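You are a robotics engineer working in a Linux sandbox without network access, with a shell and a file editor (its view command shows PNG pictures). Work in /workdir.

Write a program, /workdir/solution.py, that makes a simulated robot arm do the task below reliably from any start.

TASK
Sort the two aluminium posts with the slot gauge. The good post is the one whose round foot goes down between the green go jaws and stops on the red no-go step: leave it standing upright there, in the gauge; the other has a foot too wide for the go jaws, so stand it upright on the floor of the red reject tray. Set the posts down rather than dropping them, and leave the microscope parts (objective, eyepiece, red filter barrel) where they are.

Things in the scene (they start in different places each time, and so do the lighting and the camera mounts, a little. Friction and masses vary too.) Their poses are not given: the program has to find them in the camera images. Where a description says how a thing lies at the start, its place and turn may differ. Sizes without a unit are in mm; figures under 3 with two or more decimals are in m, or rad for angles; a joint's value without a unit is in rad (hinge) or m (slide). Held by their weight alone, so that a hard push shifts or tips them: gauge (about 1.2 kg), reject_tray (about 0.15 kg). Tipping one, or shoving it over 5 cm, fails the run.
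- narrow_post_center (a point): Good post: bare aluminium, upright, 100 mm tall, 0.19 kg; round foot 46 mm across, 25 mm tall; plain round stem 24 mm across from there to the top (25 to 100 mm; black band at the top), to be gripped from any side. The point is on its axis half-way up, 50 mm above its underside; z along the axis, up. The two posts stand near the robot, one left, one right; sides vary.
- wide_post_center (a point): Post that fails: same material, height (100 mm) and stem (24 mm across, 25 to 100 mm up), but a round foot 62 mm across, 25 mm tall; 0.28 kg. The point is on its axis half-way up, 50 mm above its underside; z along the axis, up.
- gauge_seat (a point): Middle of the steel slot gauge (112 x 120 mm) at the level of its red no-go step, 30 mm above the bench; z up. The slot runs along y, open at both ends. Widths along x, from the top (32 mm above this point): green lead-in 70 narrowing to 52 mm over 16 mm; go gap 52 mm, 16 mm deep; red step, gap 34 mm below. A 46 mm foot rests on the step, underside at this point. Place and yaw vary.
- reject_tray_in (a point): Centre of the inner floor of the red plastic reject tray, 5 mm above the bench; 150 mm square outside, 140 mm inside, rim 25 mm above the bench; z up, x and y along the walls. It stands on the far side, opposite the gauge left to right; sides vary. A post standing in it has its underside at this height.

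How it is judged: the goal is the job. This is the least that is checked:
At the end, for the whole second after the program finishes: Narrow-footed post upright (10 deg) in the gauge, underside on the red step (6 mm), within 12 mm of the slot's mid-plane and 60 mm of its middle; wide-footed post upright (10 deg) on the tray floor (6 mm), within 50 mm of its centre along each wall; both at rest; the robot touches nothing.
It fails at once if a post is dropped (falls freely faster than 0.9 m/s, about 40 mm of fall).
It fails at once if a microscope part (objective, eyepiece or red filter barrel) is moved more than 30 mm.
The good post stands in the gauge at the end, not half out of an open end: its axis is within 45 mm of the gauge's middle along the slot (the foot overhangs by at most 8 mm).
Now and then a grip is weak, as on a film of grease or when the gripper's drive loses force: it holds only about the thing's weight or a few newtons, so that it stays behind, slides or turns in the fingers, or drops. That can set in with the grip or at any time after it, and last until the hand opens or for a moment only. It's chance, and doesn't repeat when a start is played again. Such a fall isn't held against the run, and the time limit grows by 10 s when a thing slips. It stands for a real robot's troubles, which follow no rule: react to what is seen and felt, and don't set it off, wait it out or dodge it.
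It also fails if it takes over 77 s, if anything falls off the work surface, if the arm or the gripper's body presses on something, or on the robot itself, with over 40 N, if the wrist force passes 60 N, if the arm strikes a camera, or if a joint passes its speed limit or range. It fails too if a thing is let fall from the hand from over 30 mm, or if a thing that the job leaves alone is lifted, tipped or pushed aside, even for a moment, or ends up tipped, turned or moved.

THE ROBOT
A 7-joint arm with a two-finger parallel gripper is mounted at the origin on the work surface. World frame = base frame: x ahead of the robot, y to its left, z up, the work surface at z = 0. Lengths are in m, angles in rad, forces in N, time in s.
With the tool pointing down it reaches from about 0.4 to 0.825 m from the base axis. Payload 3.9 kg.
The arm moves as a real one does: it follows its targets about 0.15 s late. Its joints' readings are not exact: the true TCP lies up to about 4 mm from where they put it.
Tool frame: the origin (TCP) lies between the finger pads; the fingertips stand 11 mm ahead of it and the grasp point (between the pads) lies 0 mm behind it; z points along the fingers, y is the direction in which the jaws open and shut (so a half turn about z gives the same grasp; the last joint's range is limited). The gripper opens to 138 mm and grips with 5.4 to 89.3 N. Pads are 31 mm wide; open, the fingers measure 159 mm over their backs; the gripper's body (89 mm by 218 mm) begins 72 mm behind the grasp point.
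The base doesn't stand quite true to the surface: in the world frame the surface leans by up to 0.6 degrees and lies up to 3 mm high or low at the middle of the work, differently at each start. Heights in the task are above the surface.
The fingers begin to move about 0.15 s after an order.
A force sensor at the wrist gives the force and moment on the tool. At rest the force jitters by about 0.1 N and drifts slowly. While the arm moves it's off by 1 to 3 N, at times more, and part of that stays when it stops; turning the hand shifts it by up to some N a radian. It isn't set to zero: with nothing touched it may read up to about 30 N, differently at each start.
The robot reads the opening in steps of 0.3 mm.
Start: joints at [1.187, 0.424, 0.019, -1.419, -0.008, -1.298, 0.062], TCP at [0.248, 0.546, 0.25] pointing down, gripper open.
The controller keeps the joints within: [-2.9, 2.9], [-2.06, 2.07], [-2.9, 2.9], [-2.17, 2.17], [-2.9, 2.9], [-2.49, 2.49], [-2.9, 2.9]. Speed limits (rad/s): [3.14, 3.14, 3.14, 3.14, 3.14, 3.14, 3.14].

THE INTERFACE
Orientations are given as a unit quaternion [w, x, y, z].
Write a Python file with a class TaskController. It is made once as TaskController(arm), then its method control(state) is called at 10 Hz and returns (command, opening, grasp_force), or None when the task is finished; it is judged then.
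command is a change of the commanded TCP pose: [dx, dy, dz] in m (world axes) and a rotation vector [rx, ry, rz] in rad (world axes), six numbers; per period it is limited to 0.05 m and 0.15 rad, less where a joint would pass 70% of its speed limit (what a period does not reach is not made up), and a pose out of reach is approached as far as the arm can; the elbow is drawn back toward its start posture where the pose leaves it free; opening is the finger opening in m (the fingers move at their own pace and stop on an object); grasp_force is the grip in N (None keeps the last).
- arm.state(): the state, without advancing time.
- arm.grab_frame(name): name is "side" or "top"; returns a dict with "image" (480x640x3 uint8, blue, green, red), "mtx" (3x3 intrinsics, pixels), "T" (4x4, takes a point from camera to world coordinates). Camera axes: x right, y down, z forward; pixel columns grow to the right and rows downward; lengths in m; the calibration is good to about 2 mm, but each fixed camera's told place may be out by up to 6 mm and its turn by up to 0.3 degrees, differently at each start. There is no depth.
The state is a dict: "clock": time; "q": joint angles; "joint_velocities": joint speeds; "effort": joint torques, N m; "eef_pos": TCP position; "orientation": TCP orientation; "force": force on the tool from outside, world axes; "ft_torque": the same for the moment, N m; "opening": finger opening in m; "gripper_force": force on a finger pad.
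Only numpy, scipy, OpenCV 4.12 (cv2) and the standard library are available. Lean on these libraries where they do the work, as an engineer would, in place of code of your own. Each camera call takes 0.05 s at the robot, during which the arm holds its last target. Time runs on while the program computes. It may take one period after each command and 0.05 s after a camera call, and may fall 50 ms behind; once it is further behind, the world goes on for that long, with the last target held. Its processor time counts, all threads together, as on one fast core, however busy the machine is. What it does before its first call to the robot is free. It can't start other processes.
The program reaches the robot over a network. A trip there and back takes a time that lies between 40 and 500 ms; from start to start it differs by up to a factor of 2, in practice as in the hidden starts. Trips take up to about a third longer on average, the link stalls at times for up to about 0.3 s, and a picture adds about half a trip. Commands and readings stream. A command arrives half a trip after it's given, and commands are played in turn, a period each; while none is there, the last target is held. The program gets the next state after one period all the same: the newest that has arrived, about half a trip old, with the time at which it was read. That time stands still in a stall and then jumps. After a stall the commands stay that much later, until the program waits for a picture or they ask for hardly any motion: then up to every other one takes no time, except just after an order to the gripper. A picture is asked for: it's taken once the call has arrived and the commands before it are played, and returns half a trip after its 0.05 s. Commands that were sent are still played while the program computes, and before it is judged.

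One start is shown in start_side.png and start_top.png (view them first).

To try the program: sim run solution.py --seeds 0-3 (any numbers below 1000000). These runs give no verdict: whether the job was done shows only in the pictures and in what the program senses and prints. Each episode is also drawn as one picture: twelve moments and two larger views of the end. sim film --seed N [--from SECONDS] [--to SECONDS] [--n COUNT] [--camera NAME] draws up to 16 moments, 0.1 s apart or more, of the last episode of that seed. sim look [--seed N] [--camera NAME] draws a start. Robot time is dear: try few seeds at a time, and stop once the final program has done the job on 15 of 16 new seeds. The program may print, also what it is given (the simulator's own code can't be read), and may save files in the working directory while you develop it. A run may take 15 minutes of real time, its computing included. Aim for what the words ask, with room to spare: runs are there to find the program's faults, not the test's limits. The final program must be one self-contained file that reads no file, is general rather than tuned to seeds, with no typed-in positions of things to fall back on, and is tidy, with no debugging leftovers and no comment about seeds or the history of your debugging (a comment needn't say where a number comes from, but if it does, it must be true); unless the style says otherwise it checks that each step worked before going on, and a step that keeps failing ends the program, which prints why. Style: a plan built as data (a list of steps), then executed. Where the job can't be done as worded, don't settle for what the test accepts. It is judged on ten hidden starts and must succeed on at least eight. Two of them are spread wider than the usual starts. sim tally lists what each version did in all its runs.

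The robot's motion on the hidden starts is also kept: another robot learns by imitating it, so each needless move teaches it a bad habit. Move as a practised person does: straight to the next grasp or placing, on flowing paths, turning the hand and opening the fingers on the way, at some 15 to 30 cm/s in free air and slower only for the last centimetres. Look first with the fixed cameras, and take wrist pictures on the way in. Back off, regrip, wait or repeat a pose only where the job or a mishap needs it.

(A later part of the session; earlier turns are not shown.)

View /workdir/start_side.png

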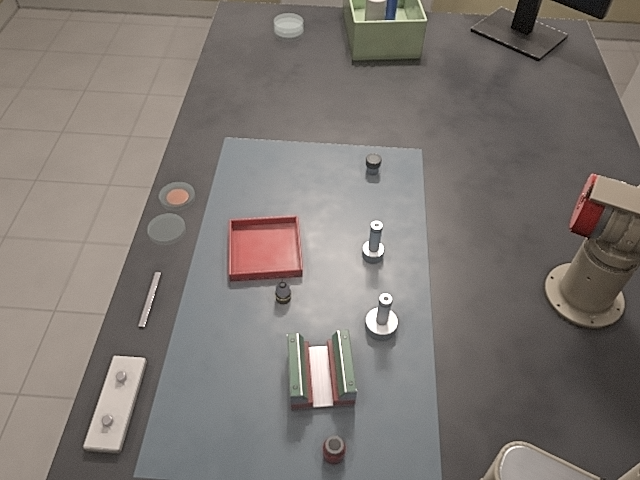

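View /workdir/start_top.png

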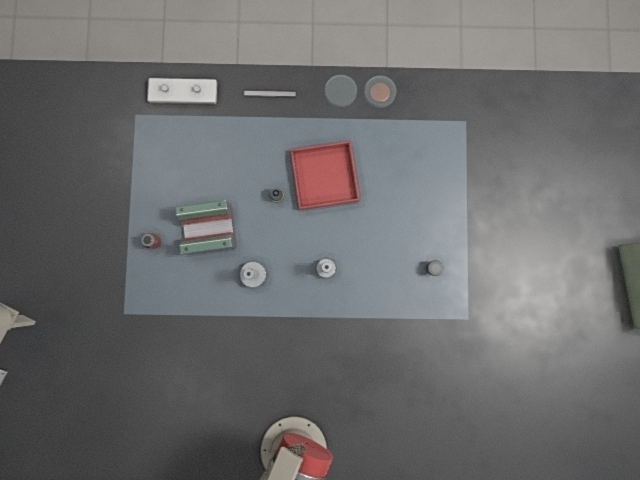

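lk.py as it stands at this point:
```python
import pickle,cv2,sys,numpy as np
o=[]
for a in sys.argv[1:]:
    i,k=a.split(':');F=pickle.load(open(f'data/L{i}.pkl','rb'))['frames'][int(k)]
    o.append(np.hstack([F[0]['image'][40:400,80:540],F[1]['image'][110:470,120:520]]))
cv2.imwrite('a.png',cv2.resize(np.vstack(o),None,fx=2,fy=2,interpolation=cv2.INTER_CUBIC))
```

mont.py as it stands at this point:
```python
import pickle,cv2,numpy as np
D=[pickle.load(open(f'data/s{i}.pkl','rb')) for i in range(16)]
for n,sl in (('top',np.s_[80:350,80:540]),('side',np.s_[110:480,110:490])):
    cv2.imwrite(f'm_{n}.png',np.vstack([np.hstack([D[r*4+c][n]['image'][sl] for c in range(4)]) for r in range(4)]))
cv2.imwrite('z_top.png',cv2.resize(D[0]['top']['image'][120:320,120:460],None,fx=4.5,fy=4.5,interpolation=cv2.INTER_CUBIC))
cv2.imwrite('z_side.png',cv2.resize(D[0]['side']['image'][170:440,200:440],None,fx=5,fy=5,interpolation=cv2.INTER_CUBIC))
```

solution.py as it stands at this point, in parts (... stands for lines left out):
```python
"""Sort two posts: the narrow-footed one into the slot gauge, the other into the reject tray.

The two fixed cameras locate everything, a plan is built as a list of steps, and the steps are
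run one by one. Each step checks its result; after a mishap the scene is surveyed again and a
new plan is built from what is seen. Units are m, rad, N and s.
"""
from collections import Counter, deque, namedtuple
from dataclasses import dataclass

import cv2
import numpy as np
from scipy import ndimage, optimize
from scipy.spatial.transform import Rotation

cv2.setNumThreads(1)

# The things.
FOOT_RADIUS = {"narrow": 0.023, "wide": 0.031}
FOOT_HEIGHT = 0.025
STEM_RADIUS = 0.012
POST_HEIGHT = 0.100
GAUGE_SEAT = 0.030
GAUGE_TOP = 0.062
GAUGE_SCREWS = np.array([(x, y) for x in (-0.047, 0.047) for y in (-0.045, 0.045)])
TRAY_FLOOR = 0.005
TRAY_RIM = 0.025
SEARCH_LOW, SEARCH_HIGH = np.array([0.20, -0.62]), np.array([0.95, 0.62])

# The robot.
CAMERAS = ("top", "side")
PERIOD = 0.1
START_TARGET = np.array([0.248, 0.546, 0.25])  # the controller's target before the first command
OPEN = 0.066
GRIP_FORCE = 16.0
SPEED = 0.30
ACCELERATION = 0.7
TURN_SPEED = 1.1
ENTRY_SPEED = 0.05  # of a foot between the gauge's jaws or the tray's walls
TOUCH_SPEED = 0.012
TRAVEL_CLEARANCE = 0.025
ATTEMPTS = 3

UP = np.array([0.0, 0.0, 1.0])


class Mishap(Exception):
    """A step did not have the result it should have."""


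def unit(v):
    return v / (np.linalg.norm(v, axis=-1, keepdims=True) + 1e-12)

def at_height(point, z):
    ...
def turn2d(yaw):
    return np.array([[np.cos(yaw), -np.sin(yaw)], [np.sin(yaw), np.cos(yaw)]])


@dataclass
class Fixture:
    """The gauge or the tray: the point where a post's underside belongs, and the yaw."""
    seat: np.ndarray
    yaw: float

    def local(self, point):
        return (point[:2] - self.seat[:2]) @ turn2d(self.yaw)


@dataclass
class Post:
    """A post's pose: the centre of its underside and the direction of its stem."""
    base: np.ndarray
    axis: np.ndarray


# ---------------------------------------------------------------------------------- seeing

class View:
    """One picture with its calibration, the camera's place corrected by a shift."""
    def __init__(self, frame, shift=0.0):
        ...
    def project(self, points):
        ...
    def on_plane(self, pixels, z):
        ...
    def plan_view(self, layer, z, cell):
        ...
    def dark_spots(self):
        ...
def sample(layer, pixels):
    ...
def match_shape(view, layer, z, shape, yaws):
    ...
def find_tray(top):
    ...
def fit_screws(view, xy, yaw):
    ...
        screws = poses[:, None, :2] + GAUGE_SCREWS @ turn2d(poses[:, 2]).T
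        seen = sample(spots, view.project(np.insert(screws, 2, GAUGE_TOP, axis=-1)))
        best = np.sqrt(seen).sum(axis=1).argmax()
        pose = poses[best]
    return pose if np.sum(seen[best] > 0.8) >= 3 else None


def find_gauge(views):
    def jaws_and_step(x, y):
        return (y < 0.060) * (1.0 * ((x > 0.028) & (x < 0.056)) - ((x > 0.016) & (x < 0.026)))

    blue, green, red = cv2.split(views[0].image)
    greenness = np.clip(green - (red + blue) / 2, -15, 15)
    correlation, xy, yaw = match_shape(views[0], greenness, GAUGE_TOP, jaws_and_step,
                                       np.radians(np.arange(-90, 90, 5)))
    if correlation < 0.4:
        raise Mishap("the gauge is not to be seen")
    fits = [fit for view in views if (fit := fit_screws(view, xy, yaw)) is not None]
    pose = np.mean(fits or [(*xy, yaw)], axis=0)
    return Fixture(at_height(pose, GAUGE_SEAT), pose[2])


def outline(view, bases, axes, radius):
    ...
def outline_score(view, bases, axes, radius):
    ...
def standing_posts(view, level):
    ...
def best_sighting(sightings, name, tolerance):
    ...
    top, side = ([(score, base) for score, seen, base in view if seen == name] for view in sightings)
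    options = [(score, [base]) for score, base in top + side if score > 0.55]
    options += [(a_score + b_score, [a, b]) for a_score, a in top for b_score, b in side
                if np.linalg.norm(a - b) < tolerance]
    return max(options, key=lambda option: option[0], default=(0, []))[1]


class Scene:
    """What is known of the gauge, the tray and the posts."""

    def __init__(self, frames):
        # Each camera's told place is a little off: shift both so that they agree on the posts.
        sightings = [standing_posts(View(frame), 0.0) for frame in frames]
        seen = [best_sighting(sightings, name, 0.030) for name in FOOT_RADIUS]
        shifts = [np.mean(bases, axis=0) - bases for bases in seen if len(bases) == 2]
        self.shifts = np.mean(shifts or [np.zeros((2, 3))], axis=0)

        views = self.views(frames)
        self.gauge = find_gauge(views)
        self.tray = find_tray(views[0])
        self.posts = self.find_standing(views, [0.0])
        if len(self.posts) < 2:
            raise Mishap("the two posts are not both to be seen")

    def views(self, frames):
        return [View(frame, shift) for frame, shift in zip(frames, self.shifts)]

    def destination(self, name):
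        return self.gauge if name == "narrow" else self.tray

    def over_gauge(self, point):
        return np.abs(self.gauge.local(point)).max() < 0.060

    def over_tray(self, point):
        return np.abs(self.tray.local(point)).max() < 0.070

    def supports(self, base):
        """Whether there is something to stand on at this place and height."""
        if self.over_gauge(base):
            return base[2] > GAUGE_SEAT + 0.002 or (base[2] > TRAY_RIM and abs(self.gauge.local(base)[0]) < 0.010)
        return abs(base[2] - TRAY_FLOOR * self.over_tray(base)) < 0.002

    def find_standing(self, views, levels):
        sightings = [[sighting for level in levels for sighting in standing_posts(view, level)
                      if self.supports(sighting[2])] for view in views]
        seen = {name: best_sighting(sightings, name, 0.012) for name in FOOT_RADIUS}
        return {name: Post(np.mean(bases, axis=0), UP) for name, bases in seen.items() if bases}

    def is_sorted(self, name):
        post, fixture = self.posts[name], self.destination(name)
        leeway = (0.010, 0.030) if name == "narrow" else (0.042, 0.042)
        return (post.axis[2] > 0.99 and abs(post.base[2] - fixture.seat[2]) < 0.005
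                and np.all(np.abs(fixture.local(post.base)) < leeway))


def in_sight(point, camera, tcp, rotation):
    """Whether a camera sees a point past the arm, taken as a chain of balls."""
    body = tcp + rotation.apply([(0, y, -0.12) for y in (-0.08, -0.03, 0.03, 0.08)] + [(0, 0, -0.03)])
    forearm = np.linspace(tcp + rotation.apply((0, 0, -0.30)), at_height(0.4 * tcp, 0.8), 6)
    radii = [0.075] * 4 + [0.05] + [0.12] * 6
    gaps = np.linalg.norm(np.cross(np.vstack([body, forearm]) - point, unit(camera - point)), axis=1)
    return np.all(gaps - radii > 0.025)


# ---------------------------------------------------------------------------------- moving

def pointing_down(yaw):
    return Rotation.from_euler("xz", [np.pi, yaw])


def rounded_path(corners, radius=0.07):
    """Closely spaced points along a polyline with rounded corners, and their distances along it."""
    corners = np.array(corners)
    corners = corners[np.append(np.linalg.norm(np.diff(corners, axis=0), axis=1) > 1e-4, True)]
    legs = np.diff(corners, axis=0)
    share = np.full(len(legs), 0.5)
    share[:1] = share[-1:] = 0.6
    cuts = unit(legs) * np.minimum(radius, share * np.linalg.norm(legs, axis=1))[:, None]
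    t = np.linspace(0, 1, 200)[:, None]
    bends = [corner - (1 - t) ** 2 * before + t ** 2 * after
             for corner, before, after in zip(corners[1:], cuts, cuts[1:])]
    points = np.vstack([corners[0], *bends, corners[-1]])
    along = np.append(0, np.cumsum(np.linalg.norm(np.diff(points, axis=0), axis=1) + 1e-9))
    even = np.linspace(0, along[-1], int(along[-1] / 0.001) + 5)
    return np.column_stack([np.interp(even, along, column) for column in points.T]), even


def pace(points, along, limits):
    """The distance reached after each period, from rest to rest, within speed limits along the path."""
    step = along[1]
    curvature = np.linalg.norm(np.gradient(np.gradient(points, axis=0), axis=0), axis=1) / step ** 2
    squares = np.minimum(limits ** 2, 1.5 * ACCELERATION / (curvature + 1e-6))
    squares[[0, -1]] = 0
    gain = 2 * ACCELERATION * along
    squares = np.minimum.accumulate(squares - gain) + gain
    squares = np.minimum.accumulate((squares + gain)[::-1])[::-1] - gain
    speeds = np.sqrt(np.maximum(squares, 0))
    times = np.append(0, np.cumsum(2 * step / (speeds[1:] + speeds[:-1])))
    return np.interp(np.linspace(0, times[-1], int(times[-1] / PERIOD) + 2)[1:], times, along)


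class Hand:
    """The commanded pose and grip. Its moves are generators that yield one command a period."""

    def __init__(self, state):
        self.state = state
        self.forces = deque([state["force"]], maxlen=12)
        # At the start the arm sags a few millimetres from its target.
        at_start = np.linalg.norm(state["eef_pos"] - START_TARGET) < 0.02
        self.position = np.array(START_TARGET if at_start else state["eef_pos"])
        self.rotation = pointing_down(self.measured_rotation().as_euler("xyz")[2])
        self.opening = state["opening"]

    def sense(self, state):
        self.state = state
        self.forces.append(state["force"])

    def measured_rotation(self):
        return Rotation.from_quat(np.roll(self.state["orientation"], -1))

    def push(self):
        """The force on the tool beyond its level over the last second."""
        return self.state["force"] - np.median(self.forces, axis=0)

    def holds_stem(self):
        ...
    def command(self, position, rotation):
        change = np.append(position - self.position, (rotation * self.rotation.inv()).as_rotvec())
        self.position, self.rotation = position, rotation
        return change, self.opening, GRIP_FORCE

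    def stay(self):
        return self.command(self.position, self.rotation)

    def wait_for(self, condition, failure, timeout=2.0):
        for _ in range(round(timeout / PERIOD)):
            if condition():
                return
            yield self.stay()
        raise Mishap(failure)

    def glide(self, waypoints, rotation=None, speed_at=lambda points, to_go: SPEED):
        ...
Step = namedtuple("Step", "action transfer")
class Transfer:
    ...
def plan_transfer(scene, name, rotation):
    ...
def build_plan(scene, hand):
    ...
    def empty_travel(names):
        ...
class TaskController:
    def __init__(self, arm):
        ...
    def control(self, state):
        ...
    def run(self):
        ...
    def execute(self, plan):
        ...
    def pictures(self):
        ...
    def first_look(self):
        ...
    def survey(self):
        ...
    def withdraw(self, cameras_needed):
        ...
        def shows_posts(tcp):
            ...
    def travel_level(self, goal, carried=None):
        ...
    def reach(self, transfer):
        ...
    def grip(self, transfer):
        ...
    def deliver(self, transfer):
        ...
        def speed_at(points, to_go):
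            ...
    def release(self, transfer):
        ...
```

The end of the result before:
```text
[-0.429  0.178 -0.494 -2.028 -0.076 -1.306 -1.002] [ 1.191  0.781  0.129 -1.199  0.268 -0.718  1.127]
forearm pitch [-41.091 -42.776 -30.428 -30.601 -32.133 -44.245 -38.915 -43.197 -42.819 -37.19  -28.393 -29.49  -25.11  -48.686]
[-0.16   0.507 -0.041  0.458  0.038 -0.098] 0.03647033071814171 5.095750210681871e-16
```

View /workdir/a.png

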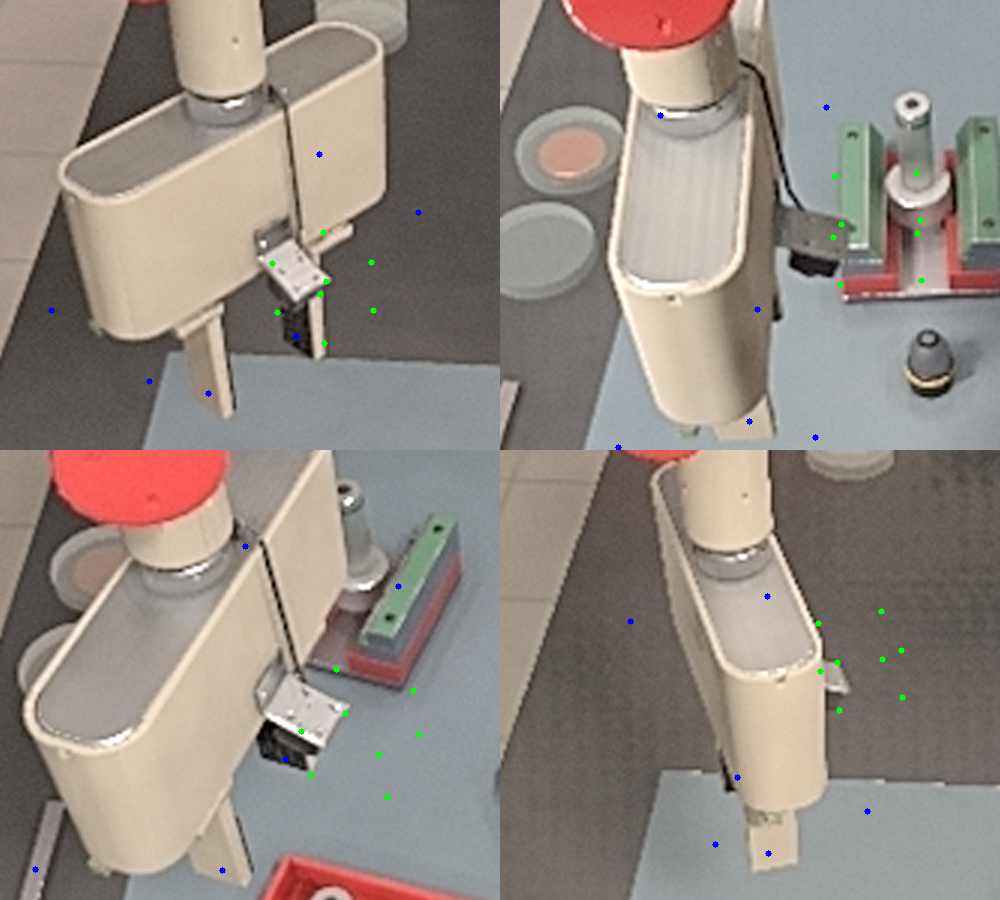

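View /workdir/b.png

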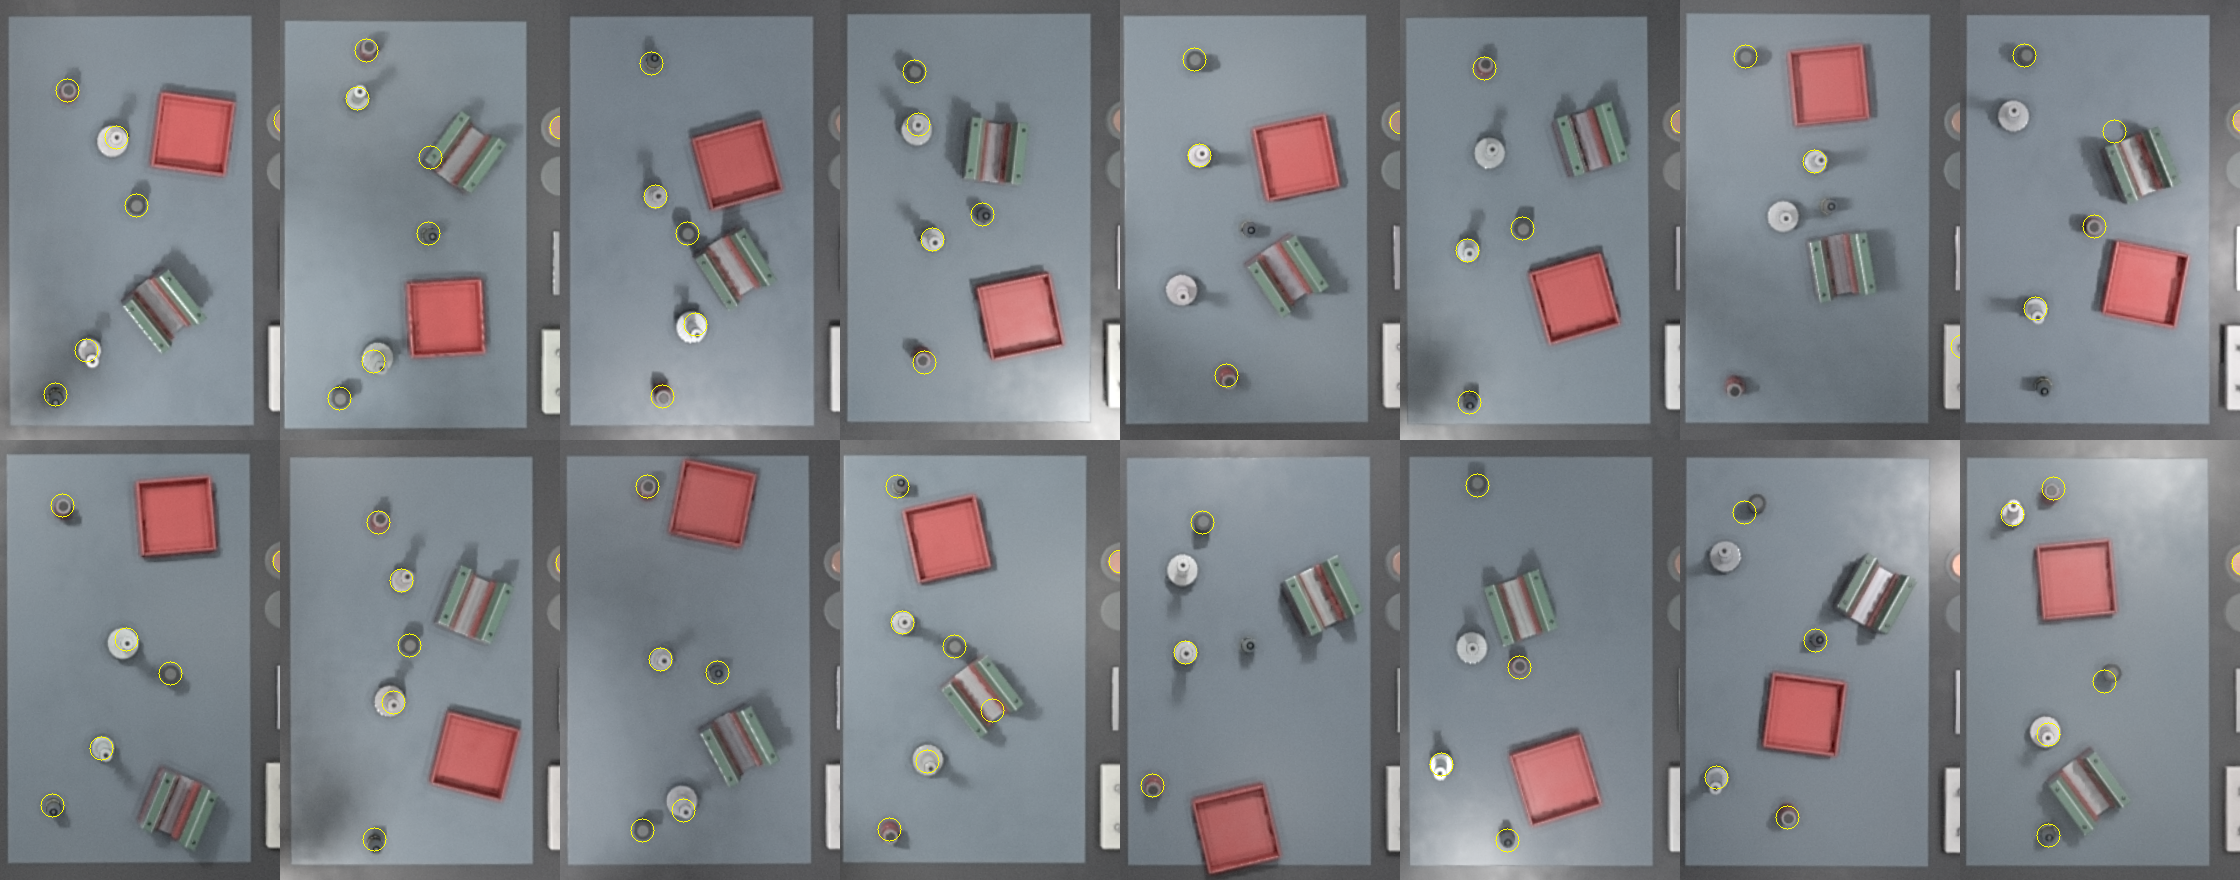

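```bash
cd /workdir; cp solution.py v1.py; python3 - <<'E'
s=open('v1.py').read()
def rep(a,b):
    global s
    assert s.count(a)==1,a
    s=s.replace(a,b)
def between(a,b,new):
    global s
    i=s.index(a); j=s.index(b,i) if b else len(s)
    s=s[:i]+new+s[j:]
rep('ACCELERATION = 0.7','ACCELERATION = 0.6')
rep('TOUCH_SPEED = 0.012','TOUCH_SPEED = 0.012  # slow enough for the late force reading to stop the arm softly')
rep('TRAY_RIM = 0.025\n','TRAY_RIM = 0.025\nPART_HEIGHT = 0.060  # allowed for a microscope part\n')
rep('ATTEMPTS = 3\n','''ATTEMPTS = 3
# Points in the tool frame that must stay clear: fingertips, the body's underside, its camera bracket.
HAND_POINTS = np.array([(x, y, 0.004) for x in (-0.012, 0.012) for y in (-0.042, -0.022, 0.022, 0.042)]
                       + [(x, y, -0.066) for x in (-0.045, 0, 0.045) for y in np.linspace(-0.109, 0.109, 9)]
                       + [(-0.075, y, -0.066) for y in (-0.02, 0.02)])
''')
rep('''    axis: np.ndarray

''','''    axis: np.ndarray

    @property
    def upright(self):
        return self.axis[2] > 0.99

''')
rep('''def find_gauge(views):
''','''def find_gauge(views):
    """Find the gauge by its colours from above, then precisely by its screws in each view."""
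''')
rep('class Scene:\n','''def fit_fallen_post(views, spots, radius):
    """A post in any attitude, sought round the given xy spots; None if no pose fits both views."""
    def unpack(poses):
        heading, pitch = poses[3:]
        axes = np.column_stack([np.cos(heading) * np.cos(pitch), np.sin(heading) * np.cos(pitch), np.sin(pitch)])
        return poses[:3].T - axes * POST_HEIGHT / 2, axes

    def misfit(poses, among=views):
        return -np.mean([outline_score(view, *unpack(poses), radius) for view in among], axis=0)

    def refine(guess):
        span = np.array([0.015, 0.015, 0.015, 0.3, 0.35])
        return optimize.differential_evolution(misfit, list(zip(guess - span, guess + span)), x0=guess, seed=0,
                                               popsize=10, maxiter=40, vectorized=True, updating="deferred",
                                               polish=False)

    # The top view gives the middle's line of sight and the heading; both views give height and pitch.
    flat = np.array([(x, y, 0.025, heading, -0.1) for x, y in spots for heading in np.arange(24) * np.pi / 12])
    if not len(flat):
        return None
    costs = np.concatenate([misfit(part.T, views[:1]) for part in np.array_split(flat, len(flat) // 500 + 1)])
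    guesses = np.array([(*views[0].on_plane(views[0].project(pose[:3]), z), pose[3], pitch)
                        for pose in flat[np.argsort(costs)[:40]]
                        for z in np.arange(0.015, 0.115, 0.008) for pitch in np.arange(-0.45, 1.6, 0.25)])
    best = min(map(refine, guesses[np.argsort(misfit(guesses.T))[:5]]), key=lambda fit: fit.fun)
    bases, axes = unpack(best.x[:, None])
    return Post(bases[0], axes[0]) if best.fun < -0.55 else None


class Scene:
''')
rep('''            raise Mishap("the two posts are not both to be seen")
''','''            raise Mishap("the two posts are not both to be seen")
        self.first_view = views[0]
        self.parts = self.find_parts(views[0])
''')
between('    def over_gauge','    def supports','''    def over_gauge(self, points, margin=0.0):
        return np.abs(self.gauge.local(points)).max(axis=-1) < 0.060 + margin

    def over_tray(self, points, margin=0.0):
        return np.abs(self.tray.local(points)).max(axis=-1) < 0.070 + margin

''')
rep('''    def local(self, point):
        return (point[:2] - ''','''    def local(self, points):
        return (points[..., :2] - ''')
rep('''            return base[2] > GAUGE_SEAT + 0.002 or (base[2] > TRAY_RIM and abs(self.gauge.local(base)[0]) < 0.010)
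''','''            return abs(base[2] - GAUGE_SEAT) < 0.002 and abs(self.gauge.local(base)[0]) < 0.010
''')
rep('post.axis[2] > 0.99 and','post.upright and')
rep('''    def is_sorted(''','''    def find_fallen(self, views, name):
        """Seek a post where the top view has changed, nearest to where it was last known to be."""
        change = np.abs(views[0].image - self.first_view.image).max(axis=2)
        spots = SEARCH_LOW + 0.005 * np.argwhere(views[0].plan_view(change, 0.025, 0.005).T > 28)
        nearest = np.argsort(np.linalg.norm(spots - self.posts[name].base[:2], axis=1))[:500]
        return fit_fallen_post(views, spots[nearest], FOOT_RADIUS[name])

    def find_parts(self, top):
        """A tree of the xy points covered by small dark things: the microscope parts, and some shadows."""
        blue = top.plan_view(top.image[..., 0], PART_HEIGHT / 2, 0.004).astype(np.uint8)
        dark = ndimage.binary_fill_holes(ndimage.binary_closing(blue < 0.75 * cv2.medianBlur(blue, 31)))
        points = SEARCH_LOW + 0.004 * np.argwhere(ndimage.binary_opening(dark).T)
        known = self.over_gauge(points, 0.012) | self.over_tray(points, 0.015)
        for post in self.posts.values():
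            known |= np.linalg.norm(points - post.base[:2], axis=1) < 0.05
        return KDTree(points[~known])

    def heights(self, points, ignored):
        """The height of whatever stands under or just beside each point, but for one post."""
        layers = [GAUGE_TOP * self.over_gauge(points, 0.008),
                  TRAY_FLOOR * self.over_tray(points),
                  TRAY_RIM * (self.over_tray(points, 0.010) & ~self.over_tray(points, -0.005)),
                  PART_HEIGHT * (self.parts.query(points[:, :2])[0] < 0.012)]
        layers += [(post.base[2] + POST_HEIGHT) * (np.linalg.norm(points[:, :2] - post.base[:2], axis=1) < 0.05)
                   for name, post in self.posts.items() if name != ignored]
        return np.max(layers, axis=0)

    def is_sorted(''')
rep('from scipy.spatial.transform','from scipy.spatial import KDTree\nfrom scipy.spatial.transform')
between('def in_sight','def rounded_path','''# ---------------------------------------------------------------------------------- moving

def rotation_of(attitude):
    """The tool's rotation for (yaw, lean): pointing down, its back leaning towards its x axis."""
    yaw, lean = attitude
    return Rotation.from_euler("xyz", [np.pi, lean, yaw])


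def in_sight(point, camera, tcp, attitude):
    """Whether a camera sees a point past the arm, taken as a chain of balls."""
    body = tcp + rotation_of(attitude).apply([(0, y, -0.12) for y in (-0.08, -0.03, 0.03, 0.08)] + [(0, 0, -0.03)])
    forearm = np.linspace(tcp + 0.30 * UP, at_height(0.4 * tcp, 0.8), 6)
    radii = [0.06] * 4 + [0.04] + [0.11] * 6
    gaps = np.linalg.norm(np.cross(np.vstack([body, forearm]) - point, unit(camera - point)), axis=1)
    return np.all(gaps - radii > 0.015)


def bearing(point):
    return np.arctan2(point[1], point[0])


def reachable(tcp, attitude):
    """A rough test that the wrist is within reach, is not stretched straight and can turn far enough."""
    x, y, z = rotation_of(attitude).as_matrix().T
    wrist = tcp - 0.30 * z
    forearm = unit(at_height(unit(wrist[:2]), -0.8))
    return (0.38 < np.hypot(*wrist[:2]) < 0.83 and forearm @ z < 0.9
            and abs(np.arctan2(forearm @ y, forearm @ x)) < 2.4 and abs(attitude[0] - bearing(tcp)) < 2.4)


''')
between('class Hand:','    def push','''class Hand:
    """The commanded pose and grip. Its moves are generators that yield one command a period."""

    def __init__(self, state):
        self.state = state
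        self.forces = deque([state["force"]], maxlen=12)
        # At the start the arm sags a few millimetres from its target.
        at_start = np.linalg.norm(state["eef_pos"] - START_TARGET) < 0.02
        self.position = np.array(START_TARGET if at_start else state["eef_pos"])
        tool_x = Rotation.from_quat(np.roll(state["orientation"], -1)).apply((1, 0, 0))
        self.attitude = np.array([bearing(tool_x), 0.0])
        self.opening = state["opening"]

    def sense(self, state):
        self.state = state
        self.forces.append(state["force"])

''')
between('    def push','    def wait_for','''    def force_level(self):
        """The force reading over the last second, against which a touch stands out."""
        return np.median(self.forces, axis=0)

    def push(self):
        return self.state["force"] - self.force_level()

    def holds_stem(self):
        return abs(self.state["opening"] - 2 * STEM_RADIUS) < 0.005

    def command(self, position, attitude):
        turn = rotation_of(attitude) * rotation_of(self.attitude).inv()
        change = np.append(position - self.position, turn.as_rotvec())
        self.position, self.attitude = position, attitude
        return change, self.opening, GRIP_FORCE

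    def stay(self, periods=1):
        for _ in range(periods):
            yield self.command(self.position, self.attitude)

    def stop_at(self, z):
        """Take back at once the part of a descent that was commanded beyond height z."""
        while abs(z - self.position[2]) > 1e-6:
            yield self.command(self.position + np.clip(z - self.position[2], -0.03, 0.03) * UP, self.attitude)

''')
rep('''            yield self.stay()
        raise''','''            yield from self.stay()
        raise''')
between('    def glide',None,'''    def glide(self, waypoints, attitude, speed_at=lambda to_go: SPEED):
        """One flowing move through the waypoints, turning the hand over the middle of it."""
        points, along = rounded_path([self.position, *waypoints])
        length, first = along[-1], self.attitude
        if length < 1e-3:
            return
        turn = attitude - first
        margin = min(0.05, 0.25 * length)
        phase = np.interp(along, [margin, length - margin], [0, 1])
        turned = phase ** 2 * (3 - 2 * phase)
        turn_limits = TURN_SPEED / (np.linalg.norm(turn) * np.gradient(turned, along[1]) + 1e-9)
        for distance in pace(points, along, np.minimum(speed_at(length - along), turn_limits)):
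            position = np.array([np.interp(distance, along, column) for column in points.T])
            yield self.command(position, first + turn * np.interp(distance, along, turned))


# ---------------------------------------------------------------------------------- planning

Step = namedtuple("Step", "action transfer")


@dataclass
class Transfer:
    """How one post is moved: the hand's poses at picking up and setting down, and the outcome."""
    name: str
    pick: np.ndarray
    pick_attitude: np.ndarray
    place: np.ndarray
    place_attitude: np.ndarray
    outcome: Post


def sorting_transfer(scene, name, yaw_before):
    """Move a standing post to where it belongs."""
    post, seat = scene.posts[name], scene.destination(name).seat
    # Beside the gauge the hand has to stay above its jaws and above a post seated in it.
    grip = UP * (0.080 if np.linalg.norm(scene.gauge.local(post.base)) < 0.15 else 0.062)
    # With the fingers closing along the slot, the grasp doesn't shift the post across it,
    # so an error common to the post's and the gauge's measured places cancels out.
    middle = (bearing(post.base) + bearing(seat)) / 2
    yaws = [yaw for yaw in scene.gauge.yaw + np.pi * np.arange(-1, 2) if abs(yaw - middle) < 1.9]
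    attitude = np.array([min(yaws, key=lambda yaw: abs(yaw - yaw_before)), 0.0])
    return Transfer(name, post.base + grip, attitude, seat + grip, attitude, Post(seat, UP))


def hand_fits(scene, name, tcp, attitude):
    points = tcp + rotation_of(attitude).apply(HAND_POINTS)
    return reachable(tcp, attitude) and np.all(np.maximum(points[:, 2], 0) >= scene.heights(points, name))


def fallen_grasps(scene, name, post, leans, half_turns):
    """The feasible grasps of a fallen post, as (distance along it, TCP, attitude)."""
    for lean, along, half_turn in product(leans, (0.056, 0.068, 0.080), half_turns):
        tcp, attitude = post.base + along * post.axis, np.array([bearing(post.axis) + half_turn * np.pi, lean])
        if hand_fits(scene, name, tcp, attitude):
            yield along, tcp, attitude


def free_spots(scene, name, radius):
    """Places on the bench with nothing within the radius, the nearest to the post first."""
    disc = radius * np.array([xy for xy in product(np.linspace(-1, 1, 9), repeat=2) if np.hypot(*xy) <= 1])
    spots = [r * turn2d(angle)[:, 0] for r in np.arange(0.44, 0.73, 0.04) for angle in np.arange(-0.6, 0.61, 0.08)]
    spots.sort(key=lambda spot: np.linalg.norm(spot - scene.posts[name].base[:2]))
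    return [at_height(spot, 0.0) for spot in spots if not scene.heights(spot + disc, name).any()]


def righting_transfer(scene, name):
    """Stand a fallen post up by taking it with the hand leaning one way and setting it down leaning the other.

    Where there is no room for that, lay the post down somewhere and some way round that has room.
    """
    post = scene.posts[name]
    swing = np.arccos(post.axis[2])
    yaws = np.radians(np.arange(-150, 151, 30))

    def leaning_grasps(pose):
        return fallen_grasps(scene, name, pose, np.arccos(pose.axis[2]) * np.array([0.48, 0.40]), (-2, 0, 2))

    stands = [scene.tray.seat] * (name == "wide") + free_spots(scene, name, 0.055)
    for (along, pick, attitude), stand in product(leaning_grasps(post), stands):
        for yaw in sorted(yaws, key=lambda option: abs(option - attitude[0])):
            place, leaning_back = stand + along * UP, np.array([yaw, attitude[1] - swing])
            if hand_fits(scene, name, place, leaning_back):
                return Transfer(name, pick, attitude, place, leaning_back, Post(stand, UP))

    rest_pitch = -np.arctan2(FOOT_RADIUS[name] - STEM_RADIUS, POST_HEIGHT - FOOT_HEIGHT)
    grasps = fallen_grasps(scene, name, post, [0.0], (0, -1, 1))
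    for (along, pick, attitude), spot in product(grasps, free_spots(scene, name, 0.08)):
        for yaw in sorted(yaws, key=lambda option: abs(option - attitude[0])):
            axis = unit(at_height(turn2d(yaw - attitude[0]) @ unit(post.axis[:2]), np.tan(rest_pitch)))
            laid = Post(at_height(spot - axis * POST_HEIGHT / 2, FOOT_RADIUS[name] + 0.004), axis)
            place, turned = laid.base + along * axis, np.array([yaw, 0.0])
            if hand_fits(scene, name, place, turned) and any(leaning_grasps(laid)):
                return Transfer(name, pick, attitude, place, turned, laid)
    raise Mishap(f"the {name} post has fallen where the hand cannot take it")


def build_plan(scene, hand):
    """The steps that right a fallen post, or else sort the posts in the order with the least travel."""
    def empty_travel(names):
        starts = [hand.position] + [scene.destination(name).seat for name in names]
        return sum(np.linalg.norm((scene.posts[name].base - start)[:2]) for name, start in zip(names, starts))

    unsorted = [name for name in FOOT_RADIUS if not scene.is_sorted(name)]
    fallen = [name for name in unsorted if not scene.posts[name].upright]
    if fallen:
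        transfers = [righting_transfer(scene, fallen[0])]
    else:
        transfers, yaw = [], hand.attitude[0]
        for name in min(unsorted, unsorted[::-1], key=empty_travel):
            transfers.append(sorting_transfer(scene, name, yaw))
            yaw = transfers[-1].place_attitude[0]
    return [Step(action, transfer) for transfer in transfers for action in ("reach", "grip", "deliver", "release")]


# ---------------------------------------------------------------------------------- doing

class TaskController:
    def __init__(self, arm):
        self.arm = arm
        self.hand = self.scene = self.cameras = None
        self.commands = self.run()

    def control(self, state):
        self.hand = self.hand or Hand(state)
        self.hand.sense(state)
        return next(self.commands, None)

    def run(self):
        """Look, plan and execute, until the cameras show both posts in their places."""
        failures = Counter()
        try:
            self.first_look()
            while plan := build_plan(self.scene, self.hand):
                for label, count in failures.items():
                    if count > ATTEMPTS:
                        raise Mishap(f"{label} failed {count} times")
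                failed = yield from self.execute(plan)
                failures[failed or "the closing inspection"] += 1
                yield from self.survey()
            print("Done: the good post stands in the gauge and the other in the reject tray.")
        except Mishap as reason:
            print(f"Stopped: {reason}.")

    def execute(self, plan):
        """Run the steps in turn; returns the label of the step that failed, if one did."""
        for step in plan:
            try:
                yield from getattr(self, step.action)(step.transfer)
            except Mishap as reason:
                label = f"step '{step.action}' of the {step.transfer.name} post"
                print(f"At {self.hand.state['clock']:.1f} s, {label} failed: {reason}.")
                yield from self.release(step.transfer)
                return label
        return None

    def pictures(self):
        frames = [self.arm.grab_frame(name) for name in CAMERAS]
        self.cameras = [frame["T"][:3, 3] for frame in frames]
        return frames

    def first_look(self):
        for attempts_left in reversed(range(ATTEMPTS)):
            try:
                self.scene = Scene(self.pictures())
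                return
            except Mishap:
                if not attempts_left:
                    raise

    def survey(self):
        """Withdraw just far enough to see the posts and find them again; go further if one is missing."""
        scene = self.scene
        for cameras_needed, margin in ((1, 0.0), (2, 0.08), (2, 0.25)):
            yield from self.withdraw(cameras_needed, margin)
            views = scene.views(self.pictures())
            if cameras_needed == 2:
                self.recheck_fixtures(views)
            found = scene.find_standing(views, [0.0, TRAY_FLOOR, GAUGE_SEAT])
            for name in FOOT_RADIUS:
                if name not in found and cameras_needed == 2 and (post := scene.find_fallen(views, name)):
                    found[name] = post
            scene.posts.update(found)
            if len(found) == 2:
                return
        raise Mishap("a post is not to be seen")

    def recheck_fixtures(self, views):
        """A falling post can shift the gauge or the tray: measure again whichever is in plain view."""
        def shows(fixture):
            corners = fixture.seat + [(x, y, 0) for x in (-0.06, 0.06) for y in (-0.06, 0.06)]
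            return all(in_sight(corner, camera, self.hand.position, self.hand.attitude)
                       for corner in corners for camera in self.cameras)

        with suppress(Mishap):
            if shows(self.scene.tray):
                self.scene.tray = find_tray(views[0])
            if shows(self.scene.gauge):
                self.scene.gauge = find_gauge(views)

    def withdraw(self, cameras_needed, margin):
        """Rise, and move aside as little as lets enough cameras see each post and a margin round it."""
        hand = self.hand
        attitude = hand.attitude * (1, 0)
        around = [(0, 0, POST_HEIGHT), (0, -margin, 0.01), (0, margin, 0.01)]

        def shows_posts(tcp):
            return all(sum(all(in_sight(point, camera, tcp, attitude) for point in post.base + around)
                           for camera in self.cameras) >= cameras_needed for post in self.scene.posts.values())

        above = at_height(hand.position, max(hand.position[2], 0.22))
        offsets = sorted(product(np.arange(-20, 21) * 0.04, repeat=2), key=lambda xy: xy[0] ** 2 + xy[1] ** 2)
        places = (above + (x, y, 0) for x, y in offsets)
        usable = (tcp for tcp in places if tcp[0] > 0.15 and np.hypot(*tcp[:2]) < 0.79 and reachable(tcp, attitude))
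        yield from hand.glide([above, next(filter(shows_posts, usable), above)], attitude)
        yield from hand.stay()

    def travel_level(self, goal, carried=None):
        """A height that clears the gauge and any post near the straight way to the goal."""
        way = np.linspace(self.hand.position[:2], goal[:2], 30)
        tops = [post.base[2] + POST_HEIGHT for name, post in self.scene.posts.items()
                if name != carried and np.linalg.norm(way - post.base[:2], axis=1).min() < 0.09]
        return max(tops + [GAUGE_TOP + 0.02]) + TRAVEL_CLEARANCE

    def reach(self, transfer):
        """Bring the open fingers down round the stem; for a fallen post, feeling for what it lies on."""
        hand, pick = self.hand, transfer.pick
        fallen = not self.scene.posts[transfer.name].upright

        def speed_at(to_go):
            return np.select([fallen & (to_go < 0.012), to_go < 0.06], [TOUCH_SPEED, 0.06 if fallen else 0.15], SPEED)

        hand.opening = OPEN
        level = max(self.travel_level(pick), pick[2] + 0.03) + 0.04
        rise = [at_height(hand.position, level)] if hand.position[2] < level - 0.02 else []
        for command in hand.glide([*rise, at_height(pick, level), pick], transfer.pick_attitude, speed_at):
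            yield command
            offset = hand.state["eef_pos"] - pick
            nearly_there = fallen and offset[2] < 0.012
            if np.hypot(*offset[:2]) < 0.03 and hand.push()[2] > (3 if nearly_there else 12):
                yield from hand.stop_at(hand.state["eef_pos"][2] + 0.002)
                if nearly_there:
                    break
                raise Mishap("the fingers met something on the way down")
        yield from hand.wait_for(lambda: np.linalg.norm(hand.state["eef_pos"] - pick) < 0.03,
                                 "the arm did not get to the post")

    def grip(self, transfer):
        """Close on the stem, gently over the last millimetres; take hold afresh if the grip is feeble."""
        hand = self.hand
        for attempts_left in reversed(range(ATTEMPTS)):
            for opening in (0.054, 0.044, 0.036, 0.029, 0.022, 0.0):
                hand.opening = opening
                yield from hand.stay()
            try:
                yield from hand.wait_for(lambda: hand.holds_stem() and hand.state["gripper_force"] > 0.6 * GRIP_FORCE,
                                         "the fingers have no firm hold on the stem", timeout=1.0)
                return
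            except Mishap:
                if not (attempts_left and hand.holds_stem()):
                    raise
            print(f"At {hand.state['clock']:.1f} s, the grip on the {transfer.name} post is weak: gripping again.")
            yield from self.release(transfer)

    def deliver(self, transfer):
        """Carry the post over in one arc and lower it until it is felt to stand."""
        hand, place = self.hand, transfer.place
        into_gauge = self.scene.over_gauge(place)
        across_slot = at_height(turn2d(self.scene.gauge.yaw)[:, 0], 0.0)
        height_doubt = 0.005 if self.scene.posts[transfer.name].upright else 0.014
        overrun = height_doubt + 0.010

        def speed_at(to_go):
            gap = to_go - overrun
            return np.select([gap < height_doubt, gap < (0.036 if into_gauge else 0.020)],
                             [TOUCH_SPEED, ENTRY_SPEED], SPEED)

        level = self.travel_level(place, transfer.name) + np.linalg.norm(place - transfer.outcome.base)
        path = [at_height(hand.position, max(level, hand.position[2] + 0.07)), at_height(place, level),
                place - overrun * UP]
        touched = yield from self.lower(transfer, path, speed_at)

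        # An early touch is the gauge's lead-in, a post that has slid down in the fingers, or a false alarm.
        for _ in range(2 * ATTEMPTS):
            if not touched or hand.state["eef_pos"][2] - place[2] < height_doubt + 0.004:
                break
            free_level = hand.force_level()
            yield from hand.stop_at(hand.state["eef_pos"][2] - 0.001)
            yield from hand.stay(6)
            push = hand.state["force"] - free_level
            sideways = push @ across_slot
            if into_gauge and abs(sideways) > max(1.2, 0.35 * push[2]):
                yield hand.command(hand.position + 0.003 * np.sign(sideways) * across_slot, hand.attitude)
            elif push[2] > TOUCH_FORCE:
                break
            hand.forces.extend([free_level] * hand.forces.maxlen)
            yield from hand.stay(3)
            touched = yield from self.lower(transfer, [at_height(hand.position, path[-1][2])],
                                            lambda to_go: 1.5 * TOUCH_SPEED)
        self.scene.posts[transfer.name] = transfer.outcome
        yield from hand.stop_at(hand.state["eef_pos"][2])
        if not touched:
            raise Mishap("the post was not felt to touch down")

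    def lower(self, transfer, path, speed_at):
        """Follow a path with the post in hand; returns whether it touched something at the far end."""
        hand = self.hand
        trail = deque(maxlen=3)
        for command in hand.glide(path, transfer.place_attitude, speed_at):
            yield command
            trail.append(hand.state["eef_pos"])
            if hand.state["opening"] < 1.5 * STEM_RADIUS:
                self.scene.posts[transfer.name] = Post(at_height(trail[0], 0.0), UP)
                raise Mishap("the post slipped out of the fingers")
            offset = hand.state["eef_pos"] - transfer.place
            descending = hand.position[2] < hand.state["eef_pos"][2] and np.hypot(*offset[:2]) < 0.02
            if descending and hand.push()[2] > TOUCH_FORCE * np.interp(offset[2], [0.03, 0.06], [1, 3]):
                return True
        return False

    def release(self, transfer):
        self.hand.opening = OPEN
        yield from self.hand.wait_for(lambda: self.hand.state["opening"] > 0.030,
                                      f"the fingers did not let go of the {transfer.name} post")
''')
rep('TRAVEL_CLEARANCE = 0.025\n','TOUCH_FORCE = 2.5\nTRAVEL_CLEARANCE = 0.025\n')
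rep('from dataclasses import dataclass\n','from contextlib import suppress\nfrom dataclasses import dataclass\nfrom itertools import product\n')
open('solution.py','w').write(s)
E
cat > t3.py <<'E'
from solution import *
import pickle,time,sys
np.set_printoptions(precision=3,suppress=True,linewidth=200)
for i in sys.argv[1:]:
    L=pickle.load(open(f'data/L{i}.pkl','rb'));S=Scene(L['frames'][0])
    for F in L['frames'][1:]:
        V=S.views(F);f=S.find_standing(V,[0,.005,.03]);S.posts.update(f)
        for n in set(FOOT_RADIUS)-set(f):
            t=time.process_time();p=S.find_fallen(V,n);print(i,n,p,round(time.process_time()-t,2))
            if p:
                print('   ',[outline_score(v,p.base[None],p.axis[None],FOOT_RADIUS[n]) for v in V]);S.posts[n]=p
                t=time.process_time()
                try: print('   ',righting_transfer(S,n),round(time.process_time()-t,2))
                except Mishap as e: print(e)
E
python3 t3.py 11 14
python3 - <<'E'
from solution import *
import pickle
o=[]
for i in range(16):
    d=pickle.load(open(f'data/s{i}.pkl','rb'));S=Scene([d['top'],d['side']])
    pl=S.first_view.plan_view(d['top']['image'],.03,.002)
    for x,y in np.round((S.parts.data-SEARCH_LOW)/.002).astype(int): pl[y,x]=(0,255,255)
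    o.append(pl[90:530,50:300])
cv2.imwrite('b.png',np.vstack([np.hstack(o[:8]),np.hstack(o[8:])]))
E
```

View /workdir/b.png

```text
11 wide None 1.77
11 wide None 1.86
14 narrow None 1.46
14 narrow Post(base=array([0.537, 0.066, 0.028]), axis=array([ 0.963, -0.251,  0.094])) 1.72
    [array([0.561]), array([0.624])]
    Transfer(name='narrow', pick=array([0.591, 0.052, 0.034]), pick_attitude=array([-0.255,  0.709]), place=array([ 0.44 , -0.018,  0.056]), place_attitude=array([ 1.047, -0.768]), outcome=Post(base=array([ 0.44 , -0.018,  0.   ]), axis=array([0., 0., 1.]))) 0.03
```

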